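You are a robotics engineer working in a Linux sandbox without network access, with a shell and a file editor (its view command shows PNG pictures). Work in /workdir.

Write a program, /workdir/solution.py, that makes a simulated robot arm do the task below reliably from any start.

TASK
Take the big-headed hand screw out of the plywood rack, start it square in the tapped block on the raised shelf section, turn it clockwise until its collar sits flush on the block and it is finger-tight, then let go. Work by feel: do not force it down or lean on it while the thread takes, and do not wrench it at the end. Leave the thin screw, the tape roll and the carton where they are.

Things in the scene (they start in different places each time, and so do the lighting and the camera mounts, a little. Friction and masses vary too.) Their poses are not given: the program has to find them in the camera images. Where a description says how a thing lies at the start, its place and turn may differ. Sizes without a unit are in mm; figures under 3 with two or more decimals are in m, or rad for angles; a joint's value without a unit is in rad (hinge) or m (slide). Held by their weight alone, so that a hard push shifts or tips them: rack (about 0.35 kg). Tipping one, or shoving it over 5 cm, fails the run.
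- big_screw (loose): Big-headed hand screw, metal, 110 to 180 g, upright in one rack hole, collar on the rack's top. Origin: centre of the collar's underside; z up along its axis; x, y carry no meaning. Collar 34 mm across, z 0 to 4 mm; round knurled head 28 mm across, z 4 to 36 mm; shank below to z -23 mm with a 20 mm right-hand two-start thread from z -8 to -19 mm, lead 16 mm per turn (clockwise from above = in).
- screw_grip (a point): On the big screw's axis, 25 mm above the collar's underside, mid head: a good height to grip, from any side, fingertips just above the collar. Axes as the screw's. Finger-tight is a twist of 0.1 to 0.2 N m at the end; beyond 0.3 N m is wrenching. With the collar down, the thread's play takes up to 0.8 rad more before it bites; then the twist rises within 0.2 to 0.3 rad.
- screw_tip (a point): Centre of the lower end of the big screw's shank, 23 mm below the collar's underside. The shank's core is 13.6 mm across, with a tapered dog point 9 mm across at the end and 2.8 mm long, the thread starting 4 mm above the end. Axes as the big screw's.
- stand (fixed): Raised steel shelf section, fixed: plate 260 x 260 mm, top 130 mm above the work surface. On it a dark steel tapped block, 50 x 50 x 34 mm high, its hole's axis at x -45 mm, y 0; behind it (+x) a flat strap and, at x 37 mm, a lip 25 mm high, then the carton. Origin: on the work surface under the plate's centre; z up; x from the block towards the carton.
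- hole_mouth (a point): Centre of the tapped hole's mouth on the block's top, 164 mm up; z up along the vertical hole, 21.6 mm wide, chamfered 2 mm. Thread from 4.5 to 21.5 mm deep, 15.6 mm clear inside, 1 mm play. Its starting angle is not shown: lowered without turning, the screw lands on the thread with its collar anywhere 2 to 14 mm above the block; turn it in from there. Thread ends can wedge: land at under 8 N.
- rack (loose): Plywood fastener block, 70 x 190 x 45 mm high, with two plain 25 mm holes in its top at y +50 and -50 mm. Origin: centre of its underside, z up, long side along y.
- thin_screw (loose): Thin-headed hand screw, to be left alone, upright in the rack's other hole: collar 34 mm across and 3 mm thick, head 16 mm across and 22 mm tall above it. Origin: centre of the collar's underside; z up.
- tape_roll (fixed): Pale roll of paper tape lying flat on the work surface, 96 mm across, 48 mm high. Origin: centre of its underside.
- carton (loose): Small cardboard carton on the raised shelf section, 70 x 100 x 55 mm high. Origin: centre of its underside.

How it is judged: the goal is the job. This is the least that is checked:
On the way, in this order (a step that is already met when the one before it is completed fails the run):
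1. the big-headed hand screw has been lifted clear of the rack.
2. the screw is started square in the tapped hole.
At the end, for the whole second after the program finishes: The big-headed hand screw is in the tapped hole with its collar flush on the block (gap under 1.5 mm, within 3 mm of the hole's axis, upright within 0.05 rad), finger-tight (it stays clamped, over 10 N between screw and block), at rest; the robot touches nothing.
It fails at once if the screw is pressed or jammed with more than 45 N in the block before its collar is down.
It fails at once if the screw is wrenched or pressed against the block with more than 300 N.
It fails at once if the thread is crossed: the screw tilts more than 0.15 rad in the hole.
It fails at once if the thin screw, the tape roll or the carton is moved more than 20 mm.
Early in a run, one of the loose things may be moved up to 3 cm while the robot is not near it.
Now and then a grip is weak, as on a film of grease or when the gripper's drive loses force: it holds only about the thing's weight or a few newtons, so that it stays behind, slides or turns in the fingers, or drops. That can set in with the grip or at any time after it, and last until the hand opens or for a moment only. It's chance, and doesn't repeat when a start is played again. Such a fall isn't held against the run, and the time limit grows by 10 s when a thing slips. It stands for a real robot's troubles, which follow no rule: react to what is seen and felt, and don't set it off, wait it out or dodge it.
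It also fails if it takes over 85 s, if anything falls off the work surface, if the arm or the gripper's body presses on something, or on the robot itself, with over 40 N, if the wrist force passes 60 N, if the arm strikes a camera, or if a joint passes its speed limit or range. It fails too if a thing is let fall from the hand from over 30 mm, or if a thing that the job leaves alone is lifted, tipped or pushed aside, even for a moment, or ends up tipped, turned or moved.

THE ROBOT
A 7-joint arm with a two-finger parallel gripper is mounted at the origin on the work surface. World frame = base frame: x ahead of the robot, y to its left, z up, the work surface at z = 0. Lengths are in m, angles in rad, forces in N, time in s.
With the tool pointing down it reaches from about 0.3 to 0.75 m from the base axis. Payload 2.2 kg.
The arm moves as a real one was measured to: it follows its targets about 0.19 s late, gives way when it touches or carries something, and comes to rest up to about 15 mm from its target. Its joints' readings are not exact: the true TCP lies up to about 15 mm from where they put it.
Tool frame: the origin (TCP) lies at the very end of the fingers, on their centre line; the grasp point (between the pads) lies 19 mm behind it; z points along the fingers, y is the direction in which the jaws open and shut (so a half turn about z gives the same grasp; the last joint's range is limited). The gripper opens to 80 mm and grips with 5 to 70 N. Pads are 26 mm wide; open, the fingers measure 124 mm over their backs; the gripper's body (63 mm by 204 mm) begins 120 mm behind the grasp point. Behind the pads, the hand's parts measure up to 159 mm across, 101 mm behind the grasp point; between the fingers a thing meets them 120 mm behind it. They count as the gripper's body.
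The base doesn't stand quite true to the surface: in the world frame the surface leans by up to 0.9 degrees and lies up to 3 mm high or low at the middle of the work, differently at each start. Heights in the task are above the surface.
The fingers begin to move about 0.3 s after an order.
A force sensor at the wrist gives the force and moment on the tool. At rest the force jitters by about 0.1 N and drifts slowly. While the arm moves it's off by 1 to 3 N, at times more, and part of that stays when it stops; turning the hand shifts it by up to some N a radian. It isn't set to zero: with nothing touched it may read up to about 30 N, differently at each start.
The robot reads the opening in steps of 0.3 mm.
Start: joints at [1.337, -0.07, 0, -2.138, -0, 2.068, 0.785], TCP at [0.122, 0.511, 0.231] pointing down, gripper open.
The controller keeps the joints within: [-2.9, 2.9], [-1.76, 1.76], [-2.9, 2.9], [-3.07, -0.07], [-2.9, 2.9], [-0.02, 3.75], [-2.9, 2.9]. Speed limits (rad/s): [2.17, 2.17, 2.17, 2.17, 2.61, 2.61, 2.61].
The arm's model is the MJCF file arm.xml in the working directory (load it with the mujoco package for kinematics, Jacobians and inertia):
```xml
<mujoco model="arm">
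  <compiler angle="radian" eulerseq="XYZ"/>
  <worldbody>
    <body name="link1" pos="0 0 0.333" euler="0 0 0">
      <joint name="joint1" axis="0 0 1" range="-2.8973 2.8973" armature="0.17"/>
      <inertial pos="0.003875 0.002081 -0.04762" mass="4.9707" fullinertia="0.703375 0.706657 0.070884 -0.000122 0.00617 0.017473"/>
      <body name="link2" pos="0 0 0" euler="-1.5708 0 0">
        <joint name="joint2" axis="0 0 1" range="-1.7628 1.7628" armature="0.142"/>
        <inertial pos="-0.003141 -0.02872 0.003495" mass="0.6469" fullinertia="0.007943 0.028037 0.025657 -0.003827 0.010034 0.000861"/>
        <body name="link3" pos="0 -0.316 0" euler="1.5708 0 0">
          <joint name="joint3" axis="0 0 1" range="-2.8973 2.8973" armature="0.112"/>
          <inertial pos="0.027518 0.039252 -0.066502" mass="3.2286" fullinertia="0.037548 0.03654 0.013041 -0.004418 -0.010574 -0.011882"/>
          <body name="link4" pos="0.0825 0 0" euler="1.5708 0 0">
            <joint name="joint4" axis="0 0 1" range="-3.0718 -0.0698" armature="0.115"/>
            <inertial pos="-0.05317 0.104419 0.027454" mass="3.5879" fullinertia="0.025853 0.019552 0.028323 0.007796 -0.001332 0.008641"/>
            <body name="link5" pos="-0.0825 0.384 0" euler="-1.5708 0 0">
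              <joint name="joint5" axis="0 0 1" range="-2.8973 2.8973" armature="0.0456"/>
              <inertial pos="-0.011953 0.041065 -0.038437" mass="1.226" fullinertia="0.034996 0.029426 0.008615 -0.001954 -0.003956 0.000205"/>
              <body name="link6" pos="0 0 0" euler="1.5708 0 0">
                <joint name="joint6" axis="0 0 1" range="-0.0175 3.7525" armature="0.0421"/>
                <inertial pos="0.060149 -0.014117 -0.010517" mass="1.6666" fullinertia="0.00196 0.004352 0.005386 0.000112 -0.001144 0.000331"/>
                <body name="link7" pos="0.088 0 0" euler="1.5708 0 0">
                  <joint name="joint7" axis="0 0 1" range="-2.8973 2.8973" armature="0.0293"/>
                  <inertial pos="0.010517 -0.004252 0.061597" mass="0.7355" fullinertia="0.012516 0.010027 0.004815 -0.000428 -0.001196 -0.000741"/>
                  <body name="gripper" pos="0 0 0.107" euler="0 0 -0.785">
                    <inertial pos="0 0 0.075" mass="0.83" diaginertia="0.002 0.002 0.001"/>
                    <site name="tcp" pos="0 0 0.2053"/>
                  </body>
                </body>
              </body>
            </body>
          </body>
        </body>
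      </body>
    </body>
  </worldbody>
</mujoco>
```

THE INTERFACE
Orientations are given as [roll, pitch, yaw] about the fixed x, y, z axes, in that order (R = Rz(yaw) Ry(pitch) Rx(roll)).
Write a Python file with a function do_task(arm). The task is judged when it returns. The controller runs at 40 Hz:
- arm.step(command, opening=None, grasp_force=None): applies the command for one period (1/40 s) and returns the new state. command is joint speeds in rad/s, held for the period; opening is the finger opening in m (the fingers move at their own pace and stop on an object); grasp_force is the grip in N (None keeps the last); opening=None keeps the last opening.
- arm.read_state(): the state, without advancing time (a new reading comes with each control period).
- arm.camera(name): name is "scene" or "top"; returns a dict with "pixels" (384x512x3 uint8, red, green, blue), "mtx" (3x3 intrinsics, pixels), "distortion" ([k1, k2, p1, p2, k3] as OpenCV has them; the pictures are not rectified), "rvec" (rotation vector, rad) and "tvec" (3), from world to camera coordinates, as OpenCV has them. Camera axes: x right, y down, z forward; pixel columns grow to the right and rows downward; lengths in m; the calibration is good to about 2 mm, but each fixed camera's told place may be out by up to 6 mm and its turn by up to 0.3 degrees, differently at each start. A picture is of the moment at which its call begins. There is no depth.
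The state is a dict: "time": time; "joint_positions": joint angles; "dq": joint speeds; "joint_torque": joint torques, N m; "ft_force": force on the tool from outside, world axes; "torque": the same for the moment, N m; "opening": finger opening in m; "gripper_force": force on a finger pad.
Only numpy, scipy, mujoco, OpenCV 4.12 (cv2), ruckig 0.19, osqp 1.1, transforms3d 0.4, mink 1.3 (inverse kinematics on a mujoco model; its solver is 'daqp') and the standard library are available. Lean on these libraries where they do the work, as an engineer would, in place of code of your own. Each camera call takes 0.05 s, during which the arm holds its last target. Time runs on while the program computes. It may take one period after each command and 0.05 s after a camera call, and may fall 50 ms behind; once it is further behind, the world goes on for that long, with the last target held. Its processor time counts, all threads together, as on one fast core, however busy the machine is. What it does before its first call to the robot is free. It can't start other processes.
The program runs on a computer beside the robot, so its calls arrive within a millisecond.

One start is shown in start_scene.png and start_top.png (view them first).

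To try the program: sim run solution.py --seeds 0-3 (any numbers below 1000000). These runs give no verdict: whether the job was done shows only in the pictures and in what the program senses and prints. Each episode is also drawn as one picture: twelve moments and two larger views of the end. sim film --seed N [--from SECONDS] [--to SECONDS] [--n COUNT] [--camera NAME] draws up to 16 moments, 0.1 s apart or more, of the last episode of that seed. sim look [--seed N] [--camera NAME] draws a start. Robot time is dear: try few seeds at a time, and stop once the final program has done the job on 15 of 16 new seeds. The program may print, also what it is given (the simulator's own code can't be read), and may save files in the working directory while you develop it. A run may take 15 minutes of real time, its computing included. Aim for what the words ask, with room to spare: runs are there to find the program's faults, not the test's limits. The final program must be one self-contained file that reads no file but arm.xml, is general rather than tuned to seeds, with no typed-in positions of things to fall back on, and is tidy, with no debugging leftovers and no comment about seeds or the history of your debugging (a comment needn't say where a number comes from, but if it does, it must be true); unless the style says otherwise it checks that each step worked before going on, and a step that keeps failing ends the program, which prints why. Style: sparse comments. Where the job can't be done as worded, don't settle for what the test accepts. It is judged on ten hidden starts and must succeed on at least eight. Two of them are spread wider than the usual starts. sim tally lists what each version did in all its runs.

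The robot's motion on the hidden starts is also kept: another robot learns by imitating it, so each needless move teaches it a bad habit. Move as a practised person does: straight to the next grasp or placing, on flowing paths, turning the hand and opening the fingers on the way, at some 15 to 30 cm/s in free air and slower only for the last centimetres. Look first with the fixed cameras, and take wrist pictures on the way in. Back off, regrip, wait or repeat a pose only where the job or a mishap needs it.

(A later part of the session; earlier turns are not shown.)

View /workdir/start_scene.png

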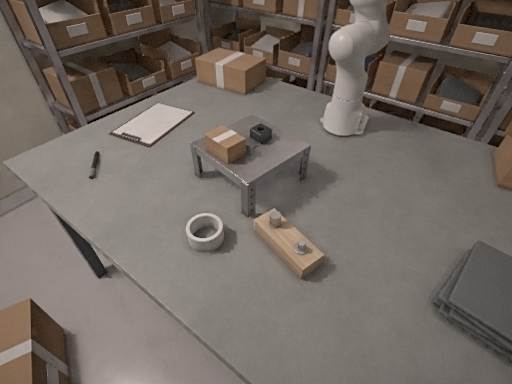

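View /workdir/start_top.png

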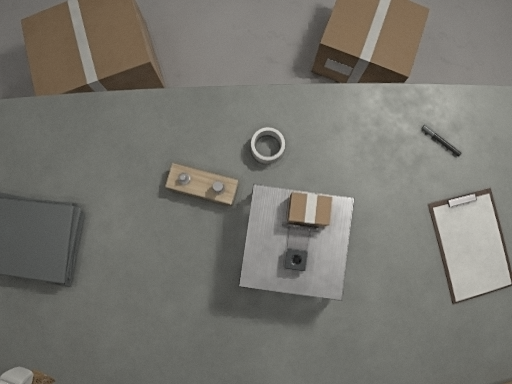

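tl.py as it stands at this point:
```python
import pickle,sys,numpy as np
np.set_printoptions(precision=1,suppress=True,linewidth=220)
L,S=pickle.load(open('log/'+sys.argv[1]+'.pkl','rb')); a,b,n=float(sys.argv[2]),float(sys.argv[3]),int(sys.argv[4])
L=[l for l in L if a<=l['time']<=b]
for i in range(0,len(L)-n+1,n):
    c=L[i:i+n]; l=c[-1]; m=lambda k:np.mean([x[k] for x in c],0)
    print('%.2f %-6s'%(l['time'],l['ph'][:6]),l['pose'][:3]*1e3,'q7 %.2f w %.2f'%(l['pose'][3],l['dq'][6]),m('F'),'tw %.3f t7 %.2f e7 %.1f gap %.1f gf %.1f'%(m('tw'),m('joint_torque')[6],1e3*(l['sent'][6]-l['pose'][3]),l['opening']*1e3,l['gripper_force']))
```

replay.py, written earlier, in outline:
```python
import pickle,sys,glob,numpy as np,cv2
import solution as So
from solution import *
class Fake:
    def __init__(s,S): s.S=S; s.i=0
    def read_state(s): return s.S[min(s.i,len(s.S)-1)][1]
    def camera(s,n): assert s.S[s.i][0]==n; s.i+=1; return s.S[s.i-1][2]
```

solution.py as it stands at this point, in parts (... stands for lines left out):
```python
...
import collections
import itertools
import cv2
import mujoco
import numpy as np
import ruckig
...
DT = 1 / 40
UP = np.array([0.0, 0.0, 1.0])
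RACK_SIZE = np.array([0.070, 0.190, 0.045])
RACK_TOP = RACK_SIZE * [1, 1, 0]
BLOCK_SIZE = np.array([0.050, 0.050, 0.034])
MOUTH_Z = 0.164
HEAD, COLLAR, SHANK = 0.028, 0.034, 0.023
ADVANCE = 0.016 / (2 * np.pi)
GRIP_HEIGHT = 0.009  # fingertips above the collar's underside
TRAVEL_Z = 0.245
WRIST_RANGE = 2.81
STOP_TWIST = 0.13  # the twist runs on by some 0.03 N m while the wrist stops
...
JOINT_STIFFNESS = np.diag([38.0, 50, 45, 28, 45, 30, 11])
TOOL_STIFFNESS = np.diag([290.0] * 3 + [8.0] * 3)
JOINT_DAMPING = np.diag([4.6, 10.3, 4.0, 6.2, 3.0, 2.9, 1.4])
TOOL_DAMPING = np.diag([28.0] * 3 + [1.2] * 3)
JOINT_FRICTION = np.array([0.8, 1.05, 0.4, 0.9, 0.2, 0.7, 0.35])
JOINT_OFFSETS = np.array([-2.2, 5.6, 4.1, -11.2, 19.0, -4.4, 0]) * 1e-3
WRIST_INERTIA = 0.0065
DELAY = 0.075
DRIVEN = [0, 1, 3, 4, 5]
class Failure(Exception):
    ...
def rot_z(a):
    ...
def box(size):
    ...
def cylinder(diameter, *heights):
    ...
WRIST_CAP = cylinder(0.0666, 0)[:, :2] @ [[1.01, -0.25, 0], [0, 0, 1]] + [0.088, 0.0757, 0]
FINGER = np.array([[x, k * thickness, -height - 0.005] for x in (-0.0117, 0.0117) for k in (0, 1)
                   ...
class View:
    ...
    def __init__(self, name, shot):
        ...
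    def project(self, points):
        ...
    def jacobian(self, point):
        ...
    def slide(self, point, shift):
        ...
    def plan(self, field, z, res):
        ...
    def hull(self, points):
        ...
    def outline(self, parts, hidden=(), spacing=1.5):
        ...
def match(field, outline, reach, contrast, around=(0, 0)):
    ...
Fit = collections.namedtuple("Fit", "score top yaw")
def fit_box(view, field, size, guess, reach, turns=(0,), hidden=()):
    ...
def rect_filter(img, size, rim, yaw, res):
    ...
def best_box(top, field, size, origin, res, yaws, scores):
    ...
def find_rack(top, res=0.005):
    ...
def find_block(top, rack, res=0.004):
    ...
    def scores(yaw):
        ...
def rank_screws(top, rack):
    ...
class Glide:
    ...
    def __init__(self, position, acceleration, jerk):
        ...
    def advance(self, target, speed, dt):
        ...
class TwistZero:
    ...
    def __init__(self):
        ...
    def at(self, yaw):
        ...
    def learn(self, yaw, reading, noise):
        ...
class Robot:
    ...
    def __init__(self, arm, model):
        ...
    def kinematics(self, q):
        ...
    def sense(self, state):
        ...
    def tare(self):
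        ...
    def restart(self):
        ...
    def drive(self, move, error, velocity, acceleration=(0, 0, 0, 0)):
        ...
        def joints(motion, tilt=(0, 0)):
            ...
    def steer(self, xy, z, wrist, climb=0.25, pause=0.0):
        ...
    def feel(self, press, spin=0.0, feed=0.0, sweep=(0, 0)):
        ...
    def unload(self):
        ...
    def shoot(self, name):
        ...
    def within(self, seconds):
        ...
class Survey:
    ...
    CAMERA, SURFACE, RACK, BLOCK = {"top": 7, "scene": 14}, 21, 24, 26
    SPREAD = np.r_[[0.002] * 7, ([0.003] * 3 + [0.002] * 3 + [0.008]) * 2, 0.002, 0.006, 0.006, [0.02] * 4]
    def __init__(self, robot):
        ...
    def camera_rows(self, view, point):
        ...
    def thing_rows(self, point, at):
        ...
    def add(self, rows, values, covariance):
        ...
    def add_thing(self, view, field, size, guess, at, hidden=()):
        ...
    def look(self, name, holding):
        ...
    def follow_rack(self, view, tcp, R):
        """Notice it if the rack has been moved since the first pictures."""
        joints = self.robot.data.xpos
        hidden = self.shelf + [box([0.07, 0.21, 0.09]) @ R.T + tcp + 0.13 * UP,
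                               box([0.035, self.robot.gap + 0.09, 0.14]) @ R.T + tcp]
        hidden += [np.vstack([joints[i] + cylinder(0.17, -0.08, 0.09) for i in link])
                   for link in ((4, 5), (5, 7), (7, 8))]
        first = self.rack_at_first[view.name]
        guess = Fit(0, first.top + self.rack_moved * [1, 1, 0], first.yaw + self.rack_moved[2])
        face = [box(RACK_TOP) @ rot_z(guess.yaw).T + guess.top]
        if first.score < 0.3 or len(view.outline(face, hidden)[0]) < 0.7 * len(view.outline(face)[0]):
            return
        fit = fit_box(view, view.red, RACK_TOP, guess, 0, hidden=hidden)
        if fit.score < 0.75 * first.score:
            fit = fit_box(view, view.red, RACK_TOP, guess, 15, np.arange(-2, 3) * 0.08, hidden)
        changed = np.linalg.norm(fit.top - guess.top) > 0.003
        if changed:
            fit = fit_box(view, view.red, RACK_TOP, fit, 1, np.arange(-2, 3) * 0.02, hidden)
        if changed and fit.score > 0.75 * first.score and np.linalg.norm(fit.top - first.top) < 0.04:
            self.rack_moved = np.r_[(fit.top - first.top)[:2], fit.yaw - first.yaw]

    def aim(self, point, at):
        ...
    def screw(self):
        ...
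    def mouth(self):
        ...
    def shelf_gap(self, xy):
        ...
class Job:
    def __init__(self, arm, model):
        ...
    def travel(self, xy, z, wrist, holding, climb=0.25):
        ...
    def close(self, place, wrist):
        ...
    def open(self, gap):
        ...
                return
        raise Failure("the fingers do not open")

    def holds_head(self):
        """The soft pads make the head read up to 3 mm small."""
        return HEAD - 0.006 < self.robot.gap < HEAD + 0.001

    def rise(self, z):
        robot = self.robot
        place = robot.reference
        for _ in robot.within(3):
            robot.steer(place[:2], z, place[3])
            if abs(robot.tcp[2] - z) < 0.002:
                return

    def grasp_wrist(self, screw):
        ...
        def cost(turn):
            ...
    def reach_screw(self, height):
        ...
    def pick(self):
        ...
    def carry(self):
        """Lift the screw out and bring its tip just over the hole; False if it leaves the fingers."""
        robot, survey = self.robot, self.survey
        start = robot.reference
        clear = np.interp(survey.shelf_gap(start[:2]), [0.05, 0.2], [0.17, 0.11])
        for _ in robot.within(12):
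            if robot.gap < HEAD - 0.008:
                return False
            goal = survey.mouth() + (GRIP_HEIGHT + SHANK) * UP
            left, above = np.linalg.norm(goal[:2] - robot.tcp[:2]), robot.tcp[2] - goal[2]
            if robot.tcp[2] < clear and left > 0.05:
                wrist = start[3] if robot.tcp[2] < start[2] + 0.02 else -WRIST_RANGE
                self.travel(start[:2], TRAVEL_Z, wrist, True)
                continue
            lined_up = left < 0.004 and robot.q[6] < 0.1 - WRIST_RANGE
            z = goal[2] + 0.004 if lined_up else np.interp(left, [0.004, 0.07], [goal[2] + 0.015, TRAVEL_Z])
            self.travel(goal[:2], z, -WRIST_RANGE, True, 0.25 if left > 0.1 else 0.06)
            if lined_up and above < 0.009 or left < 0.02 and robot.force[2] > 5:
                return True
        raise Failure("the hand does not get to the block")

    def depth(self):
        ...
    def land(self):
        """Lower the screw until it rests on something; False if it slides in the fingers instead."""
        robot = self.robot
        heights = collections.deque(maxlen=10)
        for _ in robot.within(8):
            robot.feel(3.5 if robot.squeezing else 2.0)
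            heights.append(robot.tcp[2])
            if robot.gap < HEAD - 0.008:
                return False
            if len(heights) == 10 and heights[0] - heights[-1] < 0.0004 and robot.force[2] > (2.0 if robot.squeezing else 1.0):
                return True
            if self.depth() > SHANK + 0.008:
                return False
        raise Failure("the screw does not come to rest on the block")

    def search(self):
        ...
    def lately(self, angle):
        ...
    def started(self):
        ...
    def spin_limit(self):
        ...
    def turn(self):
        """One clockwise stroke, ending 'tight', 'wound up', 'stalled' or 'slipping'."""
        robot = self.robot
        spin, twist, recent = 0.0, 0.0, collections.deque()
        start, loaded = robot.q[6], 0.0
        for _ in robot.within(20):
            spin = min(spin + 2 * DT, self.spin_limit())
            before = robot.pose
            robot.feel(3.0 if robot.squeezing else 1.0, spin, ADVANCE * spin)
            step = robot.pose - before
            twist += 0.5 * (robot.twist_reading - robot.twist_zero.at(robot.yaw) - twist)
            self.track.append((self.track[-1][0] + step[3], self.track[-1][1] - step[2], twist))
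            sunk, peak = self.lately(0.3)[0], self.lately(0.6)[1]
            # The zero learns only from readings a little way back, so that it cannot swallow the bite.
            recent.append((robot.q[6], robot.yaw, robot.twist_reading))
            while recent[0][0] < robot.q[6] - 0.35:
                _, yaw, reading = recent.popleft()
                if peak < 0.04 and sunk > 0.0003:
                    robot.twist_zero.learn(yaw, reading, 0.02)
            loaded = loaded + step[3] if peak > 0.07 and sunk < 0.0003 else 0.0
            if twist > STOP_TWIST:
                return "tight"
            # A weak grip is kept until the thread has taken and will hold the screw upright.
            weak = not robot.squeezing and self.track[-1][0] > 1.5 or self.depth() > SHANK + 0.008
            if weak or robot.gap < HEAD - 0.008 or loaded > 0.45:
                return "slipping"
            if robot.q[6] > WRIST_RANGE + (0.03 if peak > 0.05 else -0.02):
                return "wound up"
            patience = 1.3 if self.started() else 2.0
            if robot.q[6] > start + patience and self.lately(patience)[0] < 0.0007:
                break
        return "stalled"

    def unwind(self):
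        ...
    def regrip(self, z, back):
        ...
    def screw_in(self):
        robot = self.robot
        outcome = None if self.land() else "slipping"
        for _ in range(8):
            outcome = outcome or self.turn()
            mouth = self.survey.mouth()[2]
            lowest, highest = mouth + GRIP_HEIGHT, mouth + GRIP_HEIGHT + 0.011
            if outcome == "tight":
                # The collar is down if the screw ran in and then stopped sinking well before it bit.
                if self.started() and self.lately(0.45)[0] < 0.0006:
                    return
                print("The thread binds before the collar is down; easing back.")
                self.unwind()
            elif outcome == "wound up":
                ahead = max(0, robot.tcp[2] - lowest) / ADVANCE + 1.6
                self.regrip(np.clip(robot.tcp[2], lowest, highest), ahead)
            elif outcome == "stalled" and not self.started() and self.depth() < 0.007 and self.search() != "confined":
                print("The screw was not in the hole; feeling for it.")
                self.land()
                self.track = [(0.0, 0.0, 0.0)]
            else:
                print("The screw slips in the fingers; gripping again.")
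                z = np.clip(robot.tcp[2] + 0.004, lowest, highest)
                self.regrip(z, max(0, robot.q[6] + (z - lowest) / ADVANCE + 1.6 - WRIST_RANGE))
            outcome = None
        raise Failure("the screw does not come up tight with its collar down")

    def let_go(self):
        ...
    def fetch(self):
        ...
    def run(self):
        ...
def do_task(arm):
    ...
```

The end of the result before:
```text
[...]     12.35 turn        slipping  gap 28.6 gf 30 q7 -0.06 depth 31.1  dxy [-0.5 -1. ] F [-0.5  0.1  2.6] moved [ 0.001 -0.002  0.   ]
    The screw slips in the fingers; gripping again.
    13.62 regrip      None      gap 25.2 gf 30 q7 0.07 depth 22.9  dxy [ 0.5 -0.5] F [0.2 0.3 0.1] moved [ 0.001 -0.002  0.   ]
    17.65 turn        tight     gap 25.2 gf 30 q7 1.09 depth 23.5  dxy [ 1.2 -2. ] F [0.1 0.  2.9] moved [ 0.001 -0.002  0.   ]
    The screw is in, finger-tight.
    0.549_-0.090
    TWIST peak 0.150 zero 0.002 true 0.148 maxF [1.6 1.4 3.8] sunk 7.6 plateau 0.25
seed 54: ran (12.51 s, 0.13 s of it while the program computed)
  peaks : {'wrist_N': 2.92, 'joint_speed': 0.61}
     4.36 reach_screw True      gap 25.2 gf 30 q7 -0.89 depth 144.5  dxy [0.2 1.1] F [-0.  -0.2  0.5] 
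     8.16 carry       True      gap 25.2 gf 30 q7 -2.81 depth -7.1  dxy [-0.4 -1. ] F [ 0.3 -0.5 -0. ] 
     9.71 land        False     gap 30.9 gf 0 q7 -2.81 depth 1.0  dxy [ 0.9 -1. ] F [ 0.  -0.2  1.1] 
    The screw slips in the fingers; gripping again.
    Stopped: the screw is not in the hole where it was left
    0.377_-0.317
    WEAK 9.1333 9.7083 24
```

```bash
cd /workdir; python tl.py 0.377_-0.317 8.7 11.5 4; python - <<'E'
import pickle,cv2,numpy as np
from solution import *
L,S=pickle.load(open('log/0.377_-0.317.pkl','rb')); t=[]
for n,st,sh,ph in S[-2:]:
    uv=View(n,sh).project(L[-1]['pose'][:3])[0]; t.append(cv2.resize(cv2.getRectSubPix(sh['pixels'],(70,70),tuple(uv))[...,::-1],None,fx=8,fy=8,interpolation=cv2.INTER_CUBIC))
cv2.imwrite('m.png',np.hstack(t))
E
```

View /workdir/m.png

```text
8.78 land   [ 372.4 -312.7  194.8] q7 -2.81 w -0.00 [-0.1 -0.3  0.2] tw -0.000 t7 -0.20 e7 -10.7 gap 25.2 gf 30.0
8.88 land   [ 372.4 -312.8  193.6] q7 -2.81 w 0.00 [ 0.1 -0.4  0.2] tw -0.004 t7 -0.19 e7 -10.3 gap 25.2 gf 30.0
8.98 land   [ 372.2 -312.8  193.1] q7 -2.81 w 0.00 [ 0.  -0.1  0. ] tw 0.002 t7 -0.15 e7 -10.2 gap 25.2 gf 30.0
9.08 land   [ 372.3 -312.8  193.2] q7 -2.81 w 0.00 [0.  0.  0.2] tw 0.004 t7 -0.12 e7 -10.1 gap 25.2 gf 30.0
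9.18 land   [ 372.7 -313.2  193.8] q7 -2.81 w -0.00 [-0.   0.2  0.4] tw -0.003 t7 -0.19 e7 -9.9 gap 28.9 gf 0.0
9.28 land   [ 373.6 -313.9  195.3] q7 -2.81 w -0.00 [0.4 0.1 1.2] tw -0.005 t7 -0.18 e7 -9.6 gap 30.7 gf 0.0
9.38 land   [ 374.  -314.2  196.3] q7 -2.81 w -0.00 [ 0.5 -0.   1.7] tw -0.006 t7 -0.16 e7 -9.2 gap 30.9 gf 0.0
9.48 land   [ 374.  -314.2  196.4] q7 -2.81 w 0.00 [ 0.3 -0.1  1.5] tw -0.008 t7 -0.17 e7 -9.0 gap 30.9 gf 0.0
9.58 land   [ 373.9 -314.1  196.2] q7 -2.81 w -0.00 [ 0.2 -0.   1.3] tw -0.008 t7 -0.15 e7 -8.6 gap 30.9 gf 0.0
9.68 land   [ 373.5 -313.7  195.7] q7 -2.81 w 0.00 [ 0.1 -0.2  1.2] tw -0.011 t7 -0.14 e7 -7.9 gap 30.9 gf 0.0
9.78 regrip [ 373.  -313.4  195.1] q7 -2.81 w -0.00 [ 0.  -0.1  1.1] tw -0.007 t7 -0.08 e7 -6.2 gap 30.9 gf 0.0
9.88 regrip [ 372.9 -313.3  195.1] q7 -2.81 w -0.00 [ 0.  -0.   1.3] tw -0.004 t7 -0.08 e7 -6.3 gap 30.9 gf 0.0
9.98 regrip [ 372.8 -313.1  195.2] q7 -2.81 w 0.00 [0.  0.1 1.3] tw -0.004 t7 -0.07 e7 -6.4 gap 30.9 gf 0.0
10.08 regrip [ 372.8 -313.1  195.4] q7 -2.81 w -0.00 [ 0.1 -0.   1.2] tw -0.005 t7 -0.11 e7 -6.6 gap 35.1 gf 0.0
10.18 regrip [ 372.8 -313.2  195.6] q7 -2.81 w -0.00 [ 0.1 -0.1  1.3] tw -0.006 t7 -0.05 e7 11.7 gap 42.4 gf 0.0
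10.28 regrip [ 372.6 -313.   194.8] q7 -2.81 w -0.00 [ 0.  -0.1  1.3] tw -0.004 t7 0.34 e7 12.8 gap 43.7 gf 0.0
10.38 regrip [ 372.  -312.6  191.5] q7 -2.81 w 0.00 [ 0.2 -0.4  1.3] tw 0.001 t7 0.41 e7 13.1 gap 43.9 gf 0.0
10.48 regrip [ 372.3 -312.8  187.4] q7 -2.81 w 0.00 [-0.  -0.1  0.7] tw 0.005 t7 0.39 e7 13.4 gap 43.9 gf 0.0
10.58 regrip [ 373.  -313.5  185.4] q7 -2.81 w 0.00 [-0.2 -0.   0.2] tw 0.002 t7 0.41 e7 13.9 gap 43.9 gf 0.0
10.68 regrip [ 373.  -313.5  184.9] q7 -2.81 w 0.00 [-0.   0.   0.4] tw 0.003 t7 0.44 e7 14.4 gap 43.9 gf 0.0
10.78 regrip [ 372.9 -313.4  184.6] q7 -2.81 w -0.00 [0.1 0.1 0.6] tw -0.001 t7 0.38 e7 15.0 gap 43.9 gf 0.0
10.88 regrip [ 373.  -313.5  184.5] q7 -2.81 w -0.00 [0.1 0.  0.5] tw 0.000 t7 0.38 e7 15.6 gap 37.7 gf 0.0
10.98 regrip [ 373.3 -313.7  184.6] q7 -2.81 w 0.00 [ 0.  -0.   0.5] tw -0.009 t7 0.39 e7 16.1 gap 28.3 gf 0.3
11.08 regrip [ 373.6 -314.1  184.8] q7 -2.81 w 0.00 [-0.6 -0.3  1. ] tw -0.005 t7 0.41 e7 16.3 gap 20.8 gf 29.8
```

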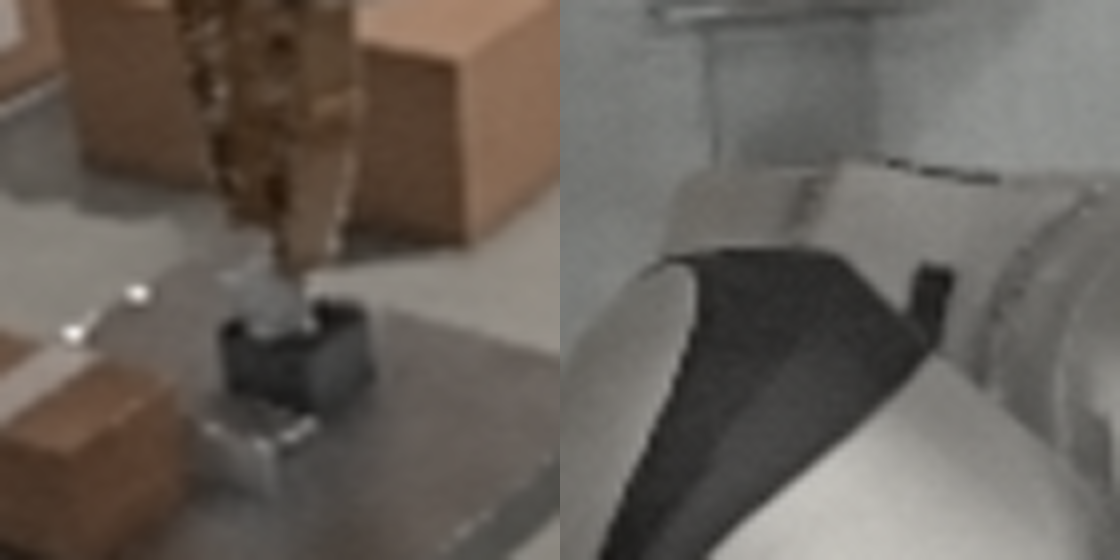

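```bash
cd /workdir; python - <<'E'
s=open('solution.py').read()
s=s.replace("self.track[-1][0] > 1.5 or","self.track[-1][0] > np.pi or")
s=s.replace("loaded = loaded + step[3] if peak > 0.07 and sunk < 0.0003 else 0.0","loaded = loaded + step[3] if peak > 0.07 else 0.0").replace("loaded > 0.45","loaded > 0.35")
s=s.replace("self.robot.gap < HEAD + 0.001","self.robot.gap <= HEAD")
s=s.replace('''        changed = np.linalg.norm(fit.top - guess.top) > 0.003
        if changed:
            fit = fit_box(view, view.red, RACK_TOP, fit, 1, np.arange(-2, 3) * 0.02, hidden)
        if changed and fit.score''','''        if np.linalg.norm(fit.top - guess.top) > 0.003:
            fit = fit_box(view, view.red, RACK_TOP, fit, 1, np.arange(-2, 3) * 0.02, hidden)
        changed = np.linalg.norm(fit.top - guess.top) > 0.003
        if changed and fit.score''')
s=s.replace("The thread binds before the collar is down; easing back.","The screw bit without the collar being felt to seat; easing back and turning it in again.")
s=s.replace('''    def rise(self, z):''','''    def emptied(self):
        return self.robot.gap < HEAD - 0.008

    def rise(self, z):''').replace("if robot.gap < HEAD - 0.008:","if self.emptied():").replace("or robot.gap < HEAD - 0.008 or","or self.emptied() or")
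open('solution.py','w').write(s)
E
sed -n '/^class Survey/,$p' solution.py; awk 'length>120' solution.py
```

```text
class Survey:
    """Least-squares estimate of the rack and the block together with the errors of the joint readings,
    both cameras and the surface. Seeing the hand in the same pictures as the things cancels those errors."""

    # Unknowns: joint offsets; per camera its place, turn and exposure lag; surface height and slope; rack; block.
    CAMERA, SURFACE, RACK, BLOCK = {"top": 7, "scene": 14}, 21, 24, 26
    SPREAD = np.r_[[0.002] * 7, ([0.003] * 3 + [0.002] * 3 + [0.008]) * 2, 0.002, 0.006, 0.006, [0.02] * 4]

    def __init__(self, robot):
        self.robot = robot
        self.rows, self.values = [], []
        self.x = np.zeros(len(self.SPREAD))
        top, scene = robot.shoot("top"), robot.shoot("scene")
        self.eye = scene.eye
        self.rack = find_rack(top)
        self.block = find_block(top, self.rack)
        if self.rack.score < 0.3 or self.block.score < 0.25:
            raise Failure("cannot find the rack and the tapped block in the top picture")
        self.screws = rank_screws(top, self.rack)
        self.shelf = [(box(size) + at) @ rot_z(self.block.yaw).T + self.block.top for size, at in (
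            ([0.27, 0.27, 0.02], [0.045, 0, -0.034]), ([0.08, 0.19, 0.055], [0.13, 0, 0.021]))]
        self.rack_at_first, self.rack_moved = {}, np.zeros(3)
        for view in (top, scene):
            self.rack_at_first[view.name] = self.add_thing(view, view.red, RACK_TOP, self.rack, self.RACK, self.shelf)
            self.add_thing(view, view.dark, BLOCK_SIZE, self.block, self.BLOCK)

    def camera_rows(self, view, point):
        rows, at = np.zeros((3, len(self.x))), self.CAMERA[view.name]
        rows[:, at:at + 6] = np.c_[np.eye(3), np.cross(np.eye(3), point - view.eye).T]
        return rows

    def thing_rows(self, point, at):
        rows = np.zeros((3, len(self.x)))
        rows[:2, at:at + 2] = np.eye(2)
        rows[:, self.SURFACE:self.SURFACE + 3] = [[0, -point[2], 0], [0, 0, -point[2]], [1, point[0] - 0.55, point[1]]]
        return rows

    def add(self, rows, values, covariance):
        whiten = np.linalg.inv(np.linalg.cholesky(covariance))
        self.rows.append(whiten @ rows)
        self.values.append(whiten @ values)
        A, y = np.vstack(self.rows), np.hstack(self.values)
        weight = np.ones(len(y))
        for _ in range(5):
            self.x = np.linalg.solve(A.T * weight @ A + np.diag(self.SPREAD ** -2), A.T @ (weight * y))
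            weight = 1 / (1 + (A @ self.x - y) ** 2 / 4)

    def add_thing(self, view, field, size, guess, at, hidden=()):
        fit = fit_box(view, field, size, guess, 8, hidden=hidden)
        if fit.score > 0.2:
            J = view.jacobian(guess.top)
            rows = self.camera_rows(view, guess.top) + self.thing_rows(guess.top, at)
            self.add(J @ rows, J @ (fit.top - guess.top), 0.3 ** 2 * np.eye(2))
        return fit

    def look(self, name, holding):
        """Take a picture of the moving hand: of its wrist cap from the top, of its fingers from the side."""
        robot = self.robot
        q, dq, gap = robot.q, robot.state["dq"], robot.gap
        view = robot.shoot(name)
        tcp, R, _ = robot.kinematics(q)
        data = robot.data
        if name == "top":
            cap = WRIST_CAP @ data.xmat[6].reshape(3, 3).T + data.xpos[6]
            point, body, outline = cap.mean(0), 6, view.outline([cap])
            field, reach, least, noise = view.dark, 8, 60, 0.18
        else:
            fingers = [(FINGER + [0, gap / 2, 0]) * [1, side, 1] for side in (1, -1)]
            covers = [box([0.03, 0.045, 0.03]) + [0, side * (gap / 2 + 0.018), -0.082] for side in (1, -1)]
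            covers.append(box([0.063, 0.204, 0.06]) - 0.139 * UP)
            if holding:
                covers.append(cylinder(0.022, GRIP_HEIGHT, GRIP_HEIGHT - 0.036))
            point, body = tcp - 0.035 * R[:, 2], 8
            outline = view.outline([part @ R.T + tcp for part in fingers], [part @ R.T + tcp for part in covers])
            field, reach, least, noise = -view.blue, 4, 18, 0.35
        rows, J = self.camera_rows(view, point), np.zeros((3, 7))
        mujoco.mj_jac(robot.model, data, J, None, point, body)
        lag = self.CAMERA[name] + 6
        rows[:, :7], rows[:, lag] = J, -J @ dq
        rows = view.jacobian(point) @ rows
        score, shift = match(field, outline, reach, 0.5, rows @ self.x)
        normals = outline[1]
        if score > 0.5 and len(normals) >= least:
            support = normals.T @ normals / len(normals) + 0.001 * np.eye(2)
            blur = 0.004 * rows[:, lag]
            self.add(rows, shift, noise ** 2 * np.linalg.inv(support) + np.outer(blur, blur))
        if not holding:
            self.follow_rack(view, tcp, R)

    def follow_rack(self, view, tcp, R):
        """Notice it if the rack has been moved since the first pictures."""
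        joints = self.robot.data.xpos
        hidden = self.shelf + [box([0.07, 0.21, 0.09]) @ R.T + tcp + 0.13 * UP,
                               box([0.035, self.robot.gap + 0.09, 0.14]) @ R.T + tcp]
        hidden += [np.vstack([joints[i] + cylinder(0.17, -0.08, 0.09) for i in link])
                   for link in ((4, 5), (5, 7), (7, 8))]
        first = self.rack_at_first[view.name]
        guess = Fit(0, first.top + self.rack_moved * [1, 1, 0], first.yaw + self.rack_moved[2])
        face = [box(RACK_TOP) @ rot_z(guess.yaw).T + guess.top]
        if first.score < 0.3 or len(view.outline(face, hidden)[0]) < 0.7 * len(view.outline(face)[0]):
            return
        fit = fit_box(view, view.red, RACK_TOP, guess, 0, hidden=hidden)
        if fit.score < 0.75 * first.score:
            fit = fit_box(view, view.red, RACK_TOP, guess, 15, np.arange(-2, 3) * 0.08, hidden)
        if np.linalg.norm(fit.top - guess.top) > 0.003:
            fit = fit_box(view, view.red, RACK_TOP, fit, 1, np.arange(-2, 3) * 0.02, hidden)
        changed = np.linalg.norm(fit.top - guess.top) > 0.003
        if changed and fit.score > 0.75 * first.score and np.linalg.norm(fit.top - first.top) < 0.04:
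            self.rack_moved = np.r_[(fit.top - first.top)[:2], fit.yaw - first.yaw]

    def aim(self, point, at):
        """Where a point is, in the coordinates that the joint readings give."""
        return point + self.thing_rows(point, at) @ self.x - self.robot.J[:3] @ self.x[:7]

    def screw(self):
        place = rot_z(self.rack.yaw + self.rack_moved[2]) @ self.screws[0]
        return self.aim(self.rack.top + self.rack_moved * [1, 1, 0] + place, self.RACK)

    def mouth(self):
        return self.aim(self.block.top, self.BLOCK)

    def shelf_gap(self, xy):
        """Least level distance from some points to the shelf's plate; negative over it."""
        local = abs((np.atleast_2d(xy) - self.block.top[:2]) @ rot_z(self.block.yaw)[:2, :2] - [0.045, 0]) - 0.13
        return np.min(np.linalg.norm(np.maximum(local, 0), axis=1) + np.minimum(local.max(1), 0))


# ---------------------------------------------------------------- the job

class Job:
    def __init__(self, arm, model):
        self.robot = Robot(arm, model)
        self.survey = Survey(self.robot)
        self.robot.restart()
        self.cameras, self.next_look = itertools.cycle(("scene", "top")), 0.0
        self.track = [(0.0, 0.0, 0.0)]  # angle turned, way sunk and twist, over all strokes

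    def travel(self, xy, z, wrist, holding, climb=0.25):
        """One period of free motion, with a picture now and then."""
        robot = self.robot
        due = robot.time >= self.next_look
        robot.steer(xy, z, wrist, climb, 0.05 * due)
        robot.tare()
        if due:
            self.survey.look(next(self.cameras), holding)
            self.next_look = robot.time + 0.22

    def close(self, place, wrist):
        robot = self.robot
        robot.opening = 0.0
        gaps = collections.deque(maxlen=3)
        for _ in robot.within(1.5):
            robot.steer(place[:2], place[2], wrist)
            gaps.append(robot.gap)
            if len(gaps) == 3 and np.ptp(gaps) < 0.0004 and robot.squeezing:
                break
        return self.holds_head()

    def open(self, gap):
        robot = self.robot
        robot.opening = gap
        robot.restart()
        robot.unload()
        place = robot.pose
        for _ in robot.within(1.5):
            robot.steer(place[:2], place[2], place[3])
            if robot.gap > COLLAR:
                return
        raise Failure("the fingers do not open")

    def holds_head(self):
        """The soft pads make the head read up to 3 mm small."""
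        return HEAD - 0.006 < self.robot.gap <= HEAD

    def emptied(self):
        return self.robot.gap < HEAD - 0.008

    def rise(self, z):
        robot = self.robot
        place = robot.reference
        for _ in robot.within(3):
            robot.steer(place[:2], z, place[3])
            if abs(robot.tcp[2] - z) < 0.002:
                return

    def grasp_wrist(self, screw):
        """Jaws along the side camera's line of sight, where it judges worst, if the shelf leaves room."""
        sight = np.arctan2(*(screw - self.survey.eye)[1::-1])

        def cost(turn):
            ends = screw[:2] + np.outer([-0.075, 0.075], rot_z(sight + turn)[:2, 0])
            return abs(turn) + 100 * max(0, 0.04 - self.survey.shelf_gap(ends))

        yaw = sight + min(np.linspace(-1.5, 1.5, 31), key=cost) + np.pi / 2
        wrist = np.arctan2(screw[1], screw[0]) + np.pi / 4 - yaw
        return (wrist + 2.5) % np.pi - 2.5

    def reach_screw(self, height):
        """Swoop down on the screw in the rack and close on it; False if the fingers run into something."""
        robot, survey = self.robot, self.survey
        robot.opening = 0.056
        wrist = self.grasp_wrist(survey.screw())
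        for _ in robot.within(10):
            goal = survey.screw() + height * UP
            left, above = np.linalg.norm(goal[:2] - robot.reference[:2]), robot.tcp[2] - goal[2]
            room = min(0.12, survey.shelf_gap(goal[:2]))
            gap = survey.shelf_gap(np.linspace(robot.reference[:2], goal[:2], 20))
            gap -= 0.06 * max(0, abs(wrist - robot.q[6]) - 0.3) * (room < 0.12)
            z = max(goal[2] + np.interp(left, [0.006, 0.02, 0.25], [0, 0.055, 0.18]),
                    np.interp(gap, [room - 0.06, room - 0.01], [TRAVEL_Z - 0.015, goal[2]]))
            climb = 0.25 if above > 0.09 else 0.1
            if above > 0.03:
                self.travel(goal[:2], z, wrist, False, climb)
            else:
                robot.steer(goal[:2], z, wrist, climb)
            if above < 0.05 and robot.force[2] > 8:
                return False
            if above < 0.015 and np.linalg.norm((goal - robot.tcp)[:2]) < 0.004 and abs(wrist - robot.q[6]) < 0.2:
                self.close(goal, wrist)
                return True
        raise Failure("the hand does not get to the screw")

    def pick(self):
        robot, survey = self.robot, self.survey
        height = GRIP_HEIGHT
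        for _ in range(4):
            reached = self.reach_screw(height)
            if reached and self.holds_head():
                return
            if reached and robot.gap > HEAD:
                print("The fingers closed on the collar; gripping higher.")
                height += 0.004
                self.open(0.056)
                continue
            if reached and robot.gap > 0.008:
                print("This head is the thin one; taking the other screw.")
                survey.screws.reverse()
            self.open(0.056)
            self.rise(survey.screw()[2] + 0.12)
        raise Failure("cannot get hold of the big screw")

    def carry(self):
        """Lift the screw out and bring its tip just over the hole; False if it leaves the fingers."""
        robot, survey = self.robot, self.survey
        start = robot.reference
        clear = np.interp(survey.shelf_gap(start[:2]), [0.05, 0.2], [0.17, 0.11])
        for _ in robot.within(12):
            if self.emptied():
                return False
            goal = survey.mouth() + (GRIP_HEIGHT + SHANK) * UP
            left, above = np.linalg.norm(goal[:2] - robot.tcp[:2]), robot.tcp[2] - goal[2]
            if robot.tcp[2] < clear and left > 0.05:
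                wrist = start[3] if robot.tcp[2] < start[2] + 0.02 else -WRIST_RANGE
                self.travel(start[:2], TRAVEL_Z, wrist, True)
                continue
            lined_up = left < 0.004 and robot.q[6] < 0.1 - WRIST_RANGE
            z = goal[2] + 0.004 if lined_up else np.interp(left, [0.004, 0.07], [goal[2] + 0.015, TRAVEL_Z])
            self.travel(goal[:2], z, -WRIST_RANGE, True, 0.25 if left > 0.1 else 0.06)
            if lined_up and above < 0.009 or left < 0.02 and robot.force[2] > 5:
                return True
        raise Failure("the hand does not get to the block")

    def depth(self):
        """How far the screw's tip is inside the hole, unless the screw has slid in the fingers."""
        return self.survey.mouth()[2] + GRIP_HEIGHT + SHANK - self.robot.tcp[2]

    def land(self):
        """Lower the screw until it rests on something; False if it slides in the fingers instead."""
        robot = self.robot
        heights = collections.deque(maxlen=10)
        for _ in robot.within(8):
            robot.feel(3.5 if robot.squeezing else 2.0)
            heights.append(robot.tcp[2])
            if self.emptied():
                return False
            if len(heights) == 10 and heights[0] - heights[-1] < 0.0004 and robot.force[2] > (2.0 if robot.squeezing else 1.0):
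                return True
            if self.depth() > SHANK + 0.008:
                return False
        raise Failure("the screw does not come to rest on the block")

    def search(self):
        """Slide the tip in a spiral: 'dropped' into the hole, 'confined' in it already, or 'flat'."""
        robot = self.robot
        start, angle, reach = robot.tcp, 0.0, 0.0
        for _ in robot.within(12):
            radius = 0.003 + 0.0006 * angle
            angle += min(2.0, 0.012 / radius) * DT
            want = start[:2] + radius * rot_z(angle)[:2, 0]
            robot.feel(2.5, sweep=np.clip(4 * (want - robot.tcp[:2]), -0.012, 0.012))
            reach = max(reach, np.linalg.norm((robot.tcp - start)[:2]))
            if robot.tcp[2] < start[2] - 0.0025:
                return "dropped"
            if angle > 2 * np.pi and reach < 0.003:
                return "confined"
        return "flat"

    def lately(self, angle):
        """Way sunk and highest twist over the last angle of turning; sunk is infinite if it has not turned so far."""
        track = np.array(self.track)
        last = track[track[:, 0] >= track[-1, 0] - angle]
        return (last[-1, 1] - last[0, 1] if len(last) < len(track) else np.inf), last[:, 2].max()

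    def started(self):
        return self.track[-1][1] > 0.0012

    def spin_limit(self):
        """Brisk while the screw runs in, slow once the collar may be down, creeping as it bites."""
        limit = np.interp(self.lately(0.6)[1], [0.03, 0.07, 0.11], [1.1, 0.2, 0.08])
        if self.started() or self.depth() > SHANK - 0.006:
            limit = min(limit, np.interp(self.lately(0.25)[0], [0.0001, 0.0004], [0.55, 1.1]),
                        np.interp(self.lately(0.45)[0], [0.0003, 0.0007], [0.27, 1.1]))
        return min(limit, 4 * (WRIST_RANGE + 0.04 - self.robot.q[6]))

    def turn(self):
        """One clockwise stroke, ending 'tight', 'wound up', 'stalled' or 'slipping'."""
        robot = self.robot
        spin, twist, recent = 0.0, 0.0, collections.deque()
        start, loaded = robot.q[6], 0.0
        for _ in robot.within(20):
            spin = min(spin + 2 * DT, self.spin_limit())
            before = robot.pose
            robot.feel(3.0 if robot.squeezing else 1.0, spin, ADVANCE * spin)
            step = robot.pose - before
            twist += 0.5 * (robot.twist_reading - robot.twist_zero.at(robot.yaw) - twist)
            self.track.append((self.track[-1][0] + step[3], self.track[-1][1] - step[2], twist))
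            sunk, peak = self.lately(0.3)[0], self.lately(0.6)[1]
            # The zero learns only from readings a little way back, so that it cannot swallow the bite.
            recent.append((robot.q[6], robot.yaw, robot.twist_reading))
            while recent[0][0] < robot.q[6] - 0.35:
                _, yaw, reading = recent.popleft()
                if peak < 0.04 and sunk > 0.0003:
                    robot.twist_zero.learn(yaw, reading, 0.02)
            loaded = loaded + step[3] if peak > 0.07 else 0.0
            if twist > STOP_TWIST:
                return "tight"
            # A weak grip is kept until the thread has taken and will hold the screw upright.
            weak = not robot.squeezing and self.track[-1][0] > np.pi or self.depth() > SHANK + 0.008
            if weak or self.emptied() or loaded > 0.35:
                return "slipping"
            if robot.q[6] > WRIST_RANGE + (0.03 if peak > 0.05 else -0.02):
                return "wound up"
            patience = 1.3 if self.started() else 2.0
            if robot.q[6] > start + patience and self.lately(patience)[0] < 0.0007:
                break
        return "stalled"

    def unwind(self):
        """Turn back a little, without pressing, to free a thread that binds."""
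        robot = self.robot
        back = max(robot.q[6] - 0.7, -WRIST_RANGE)
        for _ in robot.within(3):
            spin = max(-0.7, 4 * (back - robot.q[6]))
            robot.feel(1.0, spin, ADVANCE * spin)
            if robot.q[6] < back + 0.03:
                break
        self.track = [(0.0, self.track[-1][1], 0.0)]

    def regrip(self, z, back):
        """Let go of the screw in the hole, wind the wrist back and grip again with the fingertips at z."""
        robot = self.robot
        self.open(0.044 if back > 0 else 0.038)
        place, wrist = np.r_[robot.reference[:2], z], max(robot.q[6] - back, -WRIST_RANGE)
        for _ in robot.within(5):
            robot.steer(place[:2], z, wrist, 0.05)
            robot.tare()
            if robot.q[6] < wrist + 0.2 and abs(robot.tcp[2] - z) < 0.003:
                break
        if not self.close(place, wrist):
            raise Failure("the screw is not in the hole where it was left")

    def screw_in(self):
        robot = self.robot
        outcome = None if self.land() else "slipping"
        for _ in range(8):
            outcome = outcome or self.turn()
            mouth = self.survey.mouth()[2]
            lowest, highest = mouth + GRIP_HEIGHT, mouth + GRIP_HEIGHT + 0.011
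            if outcome == "tight":
                # The collar is down if the screw ran in and then stopped sinking well before it bit.
                if self.started() and self.lately(0.45)[0] < 0.0006:
                    return
                print("The screw bit without the collar being felt to seat; easing back and turning it in again.")
                self.unwind()
            elif outcome == "wound up":
                ahead = max(0, robot.tcp[2] - lowest) / ADVANCE + 1.6
                self.regrip(np.clip(robot.tcp[2], lowest, highest), ahead)
            elif outcome == "stalled" and not self.started() and self.depth() < 0.007 and self.search() != "confined":
                print("The screw was not in the hole; feeling for it.")
                self.land()
                self.track = [(0.0, 0.0, 0.0)]
            else:
                print("The screw slips in the fingers; gripping again.")
                z = np.clip(robot.tcp[2] + 0.004, lowest, highest)
                self.regrip(z, max(0, robot.q[6] + (z - lowest) / ADVANCE + 1.6 - WRIST_RANGE))
            outcome = None
        raise Failure("the screw does not come up tight with its collar down")

    def let_go(self):
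        self.open(0.056)
        self.rise(self.robot.tcp[2] + 0.055)

    def fetch(self):
        robot, survey = self.robot, self.survey
        for _ in range(4):
            self.pick()
            if self.carry():
                return
            print("The screw slipped out of the fingers.")
            if np.linalg.norm((robot.tcp - survey.mouth())[:2]) < 0.006:
                return
            if np.linalg.norm((robot.tcp - survey.screw())[:2]) > 0.03:
                raise Failure("the screw fell on the way")
        raise Failure("the screw keeps slipping out of the fingers")

    def run(self):
        self.fetch()
        self.screw_in()
        self.let_go()


def do_task(arm):
    model = mujoco.MjModel.from_xml_path("arm.xml")
    try:
        Job(arm, model).run()
        print("The screw is in, finger-tight.")
    except Failure as reason:
        print("Stopped:", reason)
            if len(heights) == 10 and heights[0] - heights[-1] < 0.0004 and robot.force[2] > (2.0 if robot.squeezing else 1.0):
```

```bash
cd /workdir; python - <<'E'
s=open('solution.py').read()
s=s.replace('''            robot.feel(3.5 if robot.squeezing else 2.0)
''','''            press = 3.5 if robot.squeezing else 2.0
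            robot.feel(press)
''').replace("robot.force[2] > (2.0 if robot.squeezing else 1.0):","robot.force[2] > 0.55 * press:")
s=s.replace('''                ahead = max(0, robot.tcp[2] - lowest) / ADVANCE + 1.6
''','''                biting = self.lately(0.2)[1] > 0.06
                ahead = 0.8 if biting else max(0, robot.tcp[2] - lowest) / ADVANCE + 1.6
''')
s=s.replace("        self.shelf = [(box","        # The plate and the room that the carton may take, either of which can hide part of the rack.\n        self.shelf = [(box")
open('solution.py','w').write(s)
E
cat > clr.py <<'E'
from replay import *
r=[]
for f in sorted(glob.glob('keep/log/*')):
    L,S=pickle.load(open(f,'rb')); sv=Survey(Robot(Fake(S),model)); m=1; Rb=rot_z(sv.block.yaw)
    for l in L:
        if l['ph'] not in('reach_screw','carry'): continue
        g=l['opening']/2; P=[[x,s*(g+t),h] for x in(-.013,.013) for s in(-1,1) for h,t in((0,.004),(.025,.014),(.05,.024),(.08,.034),(.12,.04))]+[[x,y,.139] for x in(-.032,.032) for y in(-.102,0,.102)]
        if l['ph']=='carry': P.append([0,0,-.032])
        P=(np.array(P)@rot_z(l['yaw']).T+l['pose'][:3]-sv.block.top*[1,1,0])@Rb
        for c,h in(([.045,0,.065],[.13,.13,.065]),([.13,0,.157],[.035,.09,.028])): m=min(m,np.linalg.norm(np.maximum(abs(P-c)-h,0),axis=1).min())
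    r.append((m*1e3,sv.shelf_gap(sv.screw()[:2])*1e3))
print(np.array(sorted(r))[:8].T, min(x[1] for x in r))
E
python clr.py; . ./inj.sh; inj 55 <<'E'
_t=Job.turn; _o=Job.open; _n=[0]
def _t2(s):
    if not _n[0]: s.robot.grip=5.; _n[0]=1
    return _t(s)
def _o2(s,g): s.robot.grip=30.; _o(s,g)
Job.turn=_t2; Job.open=_o2
E
inj 53 <<'E'
_m=Survey.screw
Survey.screw=lambda s:_m(s)-[0,0,.009]
E
```

```text
[[ 27.1  30.2  31.1  37.2  37.8  38.6  38.8  38.8]
 [413.8 216.1 246.  271.  318.4 178.   86.  312.6]] 86.0366357191292
seed 55: ran (16.55 s, 0.12 s of it while the program computed)
  peaks : {'wrist_N': 3.38, 'joint_speed': 0.61}
     3.55 reach_screw True      gap 25.2 gf 30 q7 -0.89 depth 142.5  dxy [ 0.3 -1. ] F [-0.4 -0.4  1.1] 
     6.65 carry       True      gap 25.2 gf 30 q7 -2.81 depth -7.0  dxy [-0.7 -0.9] F [ 0.1  0.4 -0.4] 
     8.72 land        True      gap 25.2 gf 30 q7 -2.81 depth 13.3  dxy [ 1.5 -0.1] F [-0.1  0.7  3. ] 
    13.90 turn        tight     gap 25.2 gf 30 q7 0.71 depth 20.3  dxy [1.9 0.2] F [-0.5  0.2  3.2] 
    The screw is in, finger-tight.
    0.439_-0.183
    TWIST peak 0.142 zero -0.008 true 0.149 maxF [1.6 1.4 4.7] sunk 7.1 plateau 0.00
seed 53: ran (18.42 s, 0.12 s of it while the program computed)
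  peaks : {'wrist_N': 3.36, 'joint_speed': 0.6}
     3.17 reach_screw True      gap 28.6 gf 30 q7 -0.03 depth 151.1  dxy [-0.5  0.4] F [-1.   0.   0.8] moved [ 0.001 -0.002  0.   ]
    The fingers closed on the collar; gripping higher.
     4.30 reach_screw True      gap 25.2 gf 30 q7 -0.03 depth 147.1  dxy [0.4 0.4] F [-0.2 -0.1 -0.4] moved [ 0.001 -0.002  0.   ]
     7.80 carry       True      gap 25.2 gf 30 q7 -2.81 depth -6.9  dxy [ 0.2 -0.8] F [-0.2  1.3  0.2] moved [ 0.001 -0.002  0.   ]
    10.28 land        True      gap 25.2 gf 30 q7 -2.81 depth 20.9  dxy [ 0.2 -0.6] F [-0.5  0.5  2.2] moved [ 0.001 -0.002  0.   ]
    15.68 turn        tight     gap 25.2 gf 30 q7 1.05 depth 28.7  dxy [ 0.1 -0.5] F [-0.   0.2  3.2] moved [ 0.001 -0.002  0.   ]
    The screw is in, finger-tight.
    0.549_-0.090
    TWIST peak 0.141 zero -0.001 true 0.142 maxF [1.3 1.5 4.3] sunk 7.8 plateau -0.02
```

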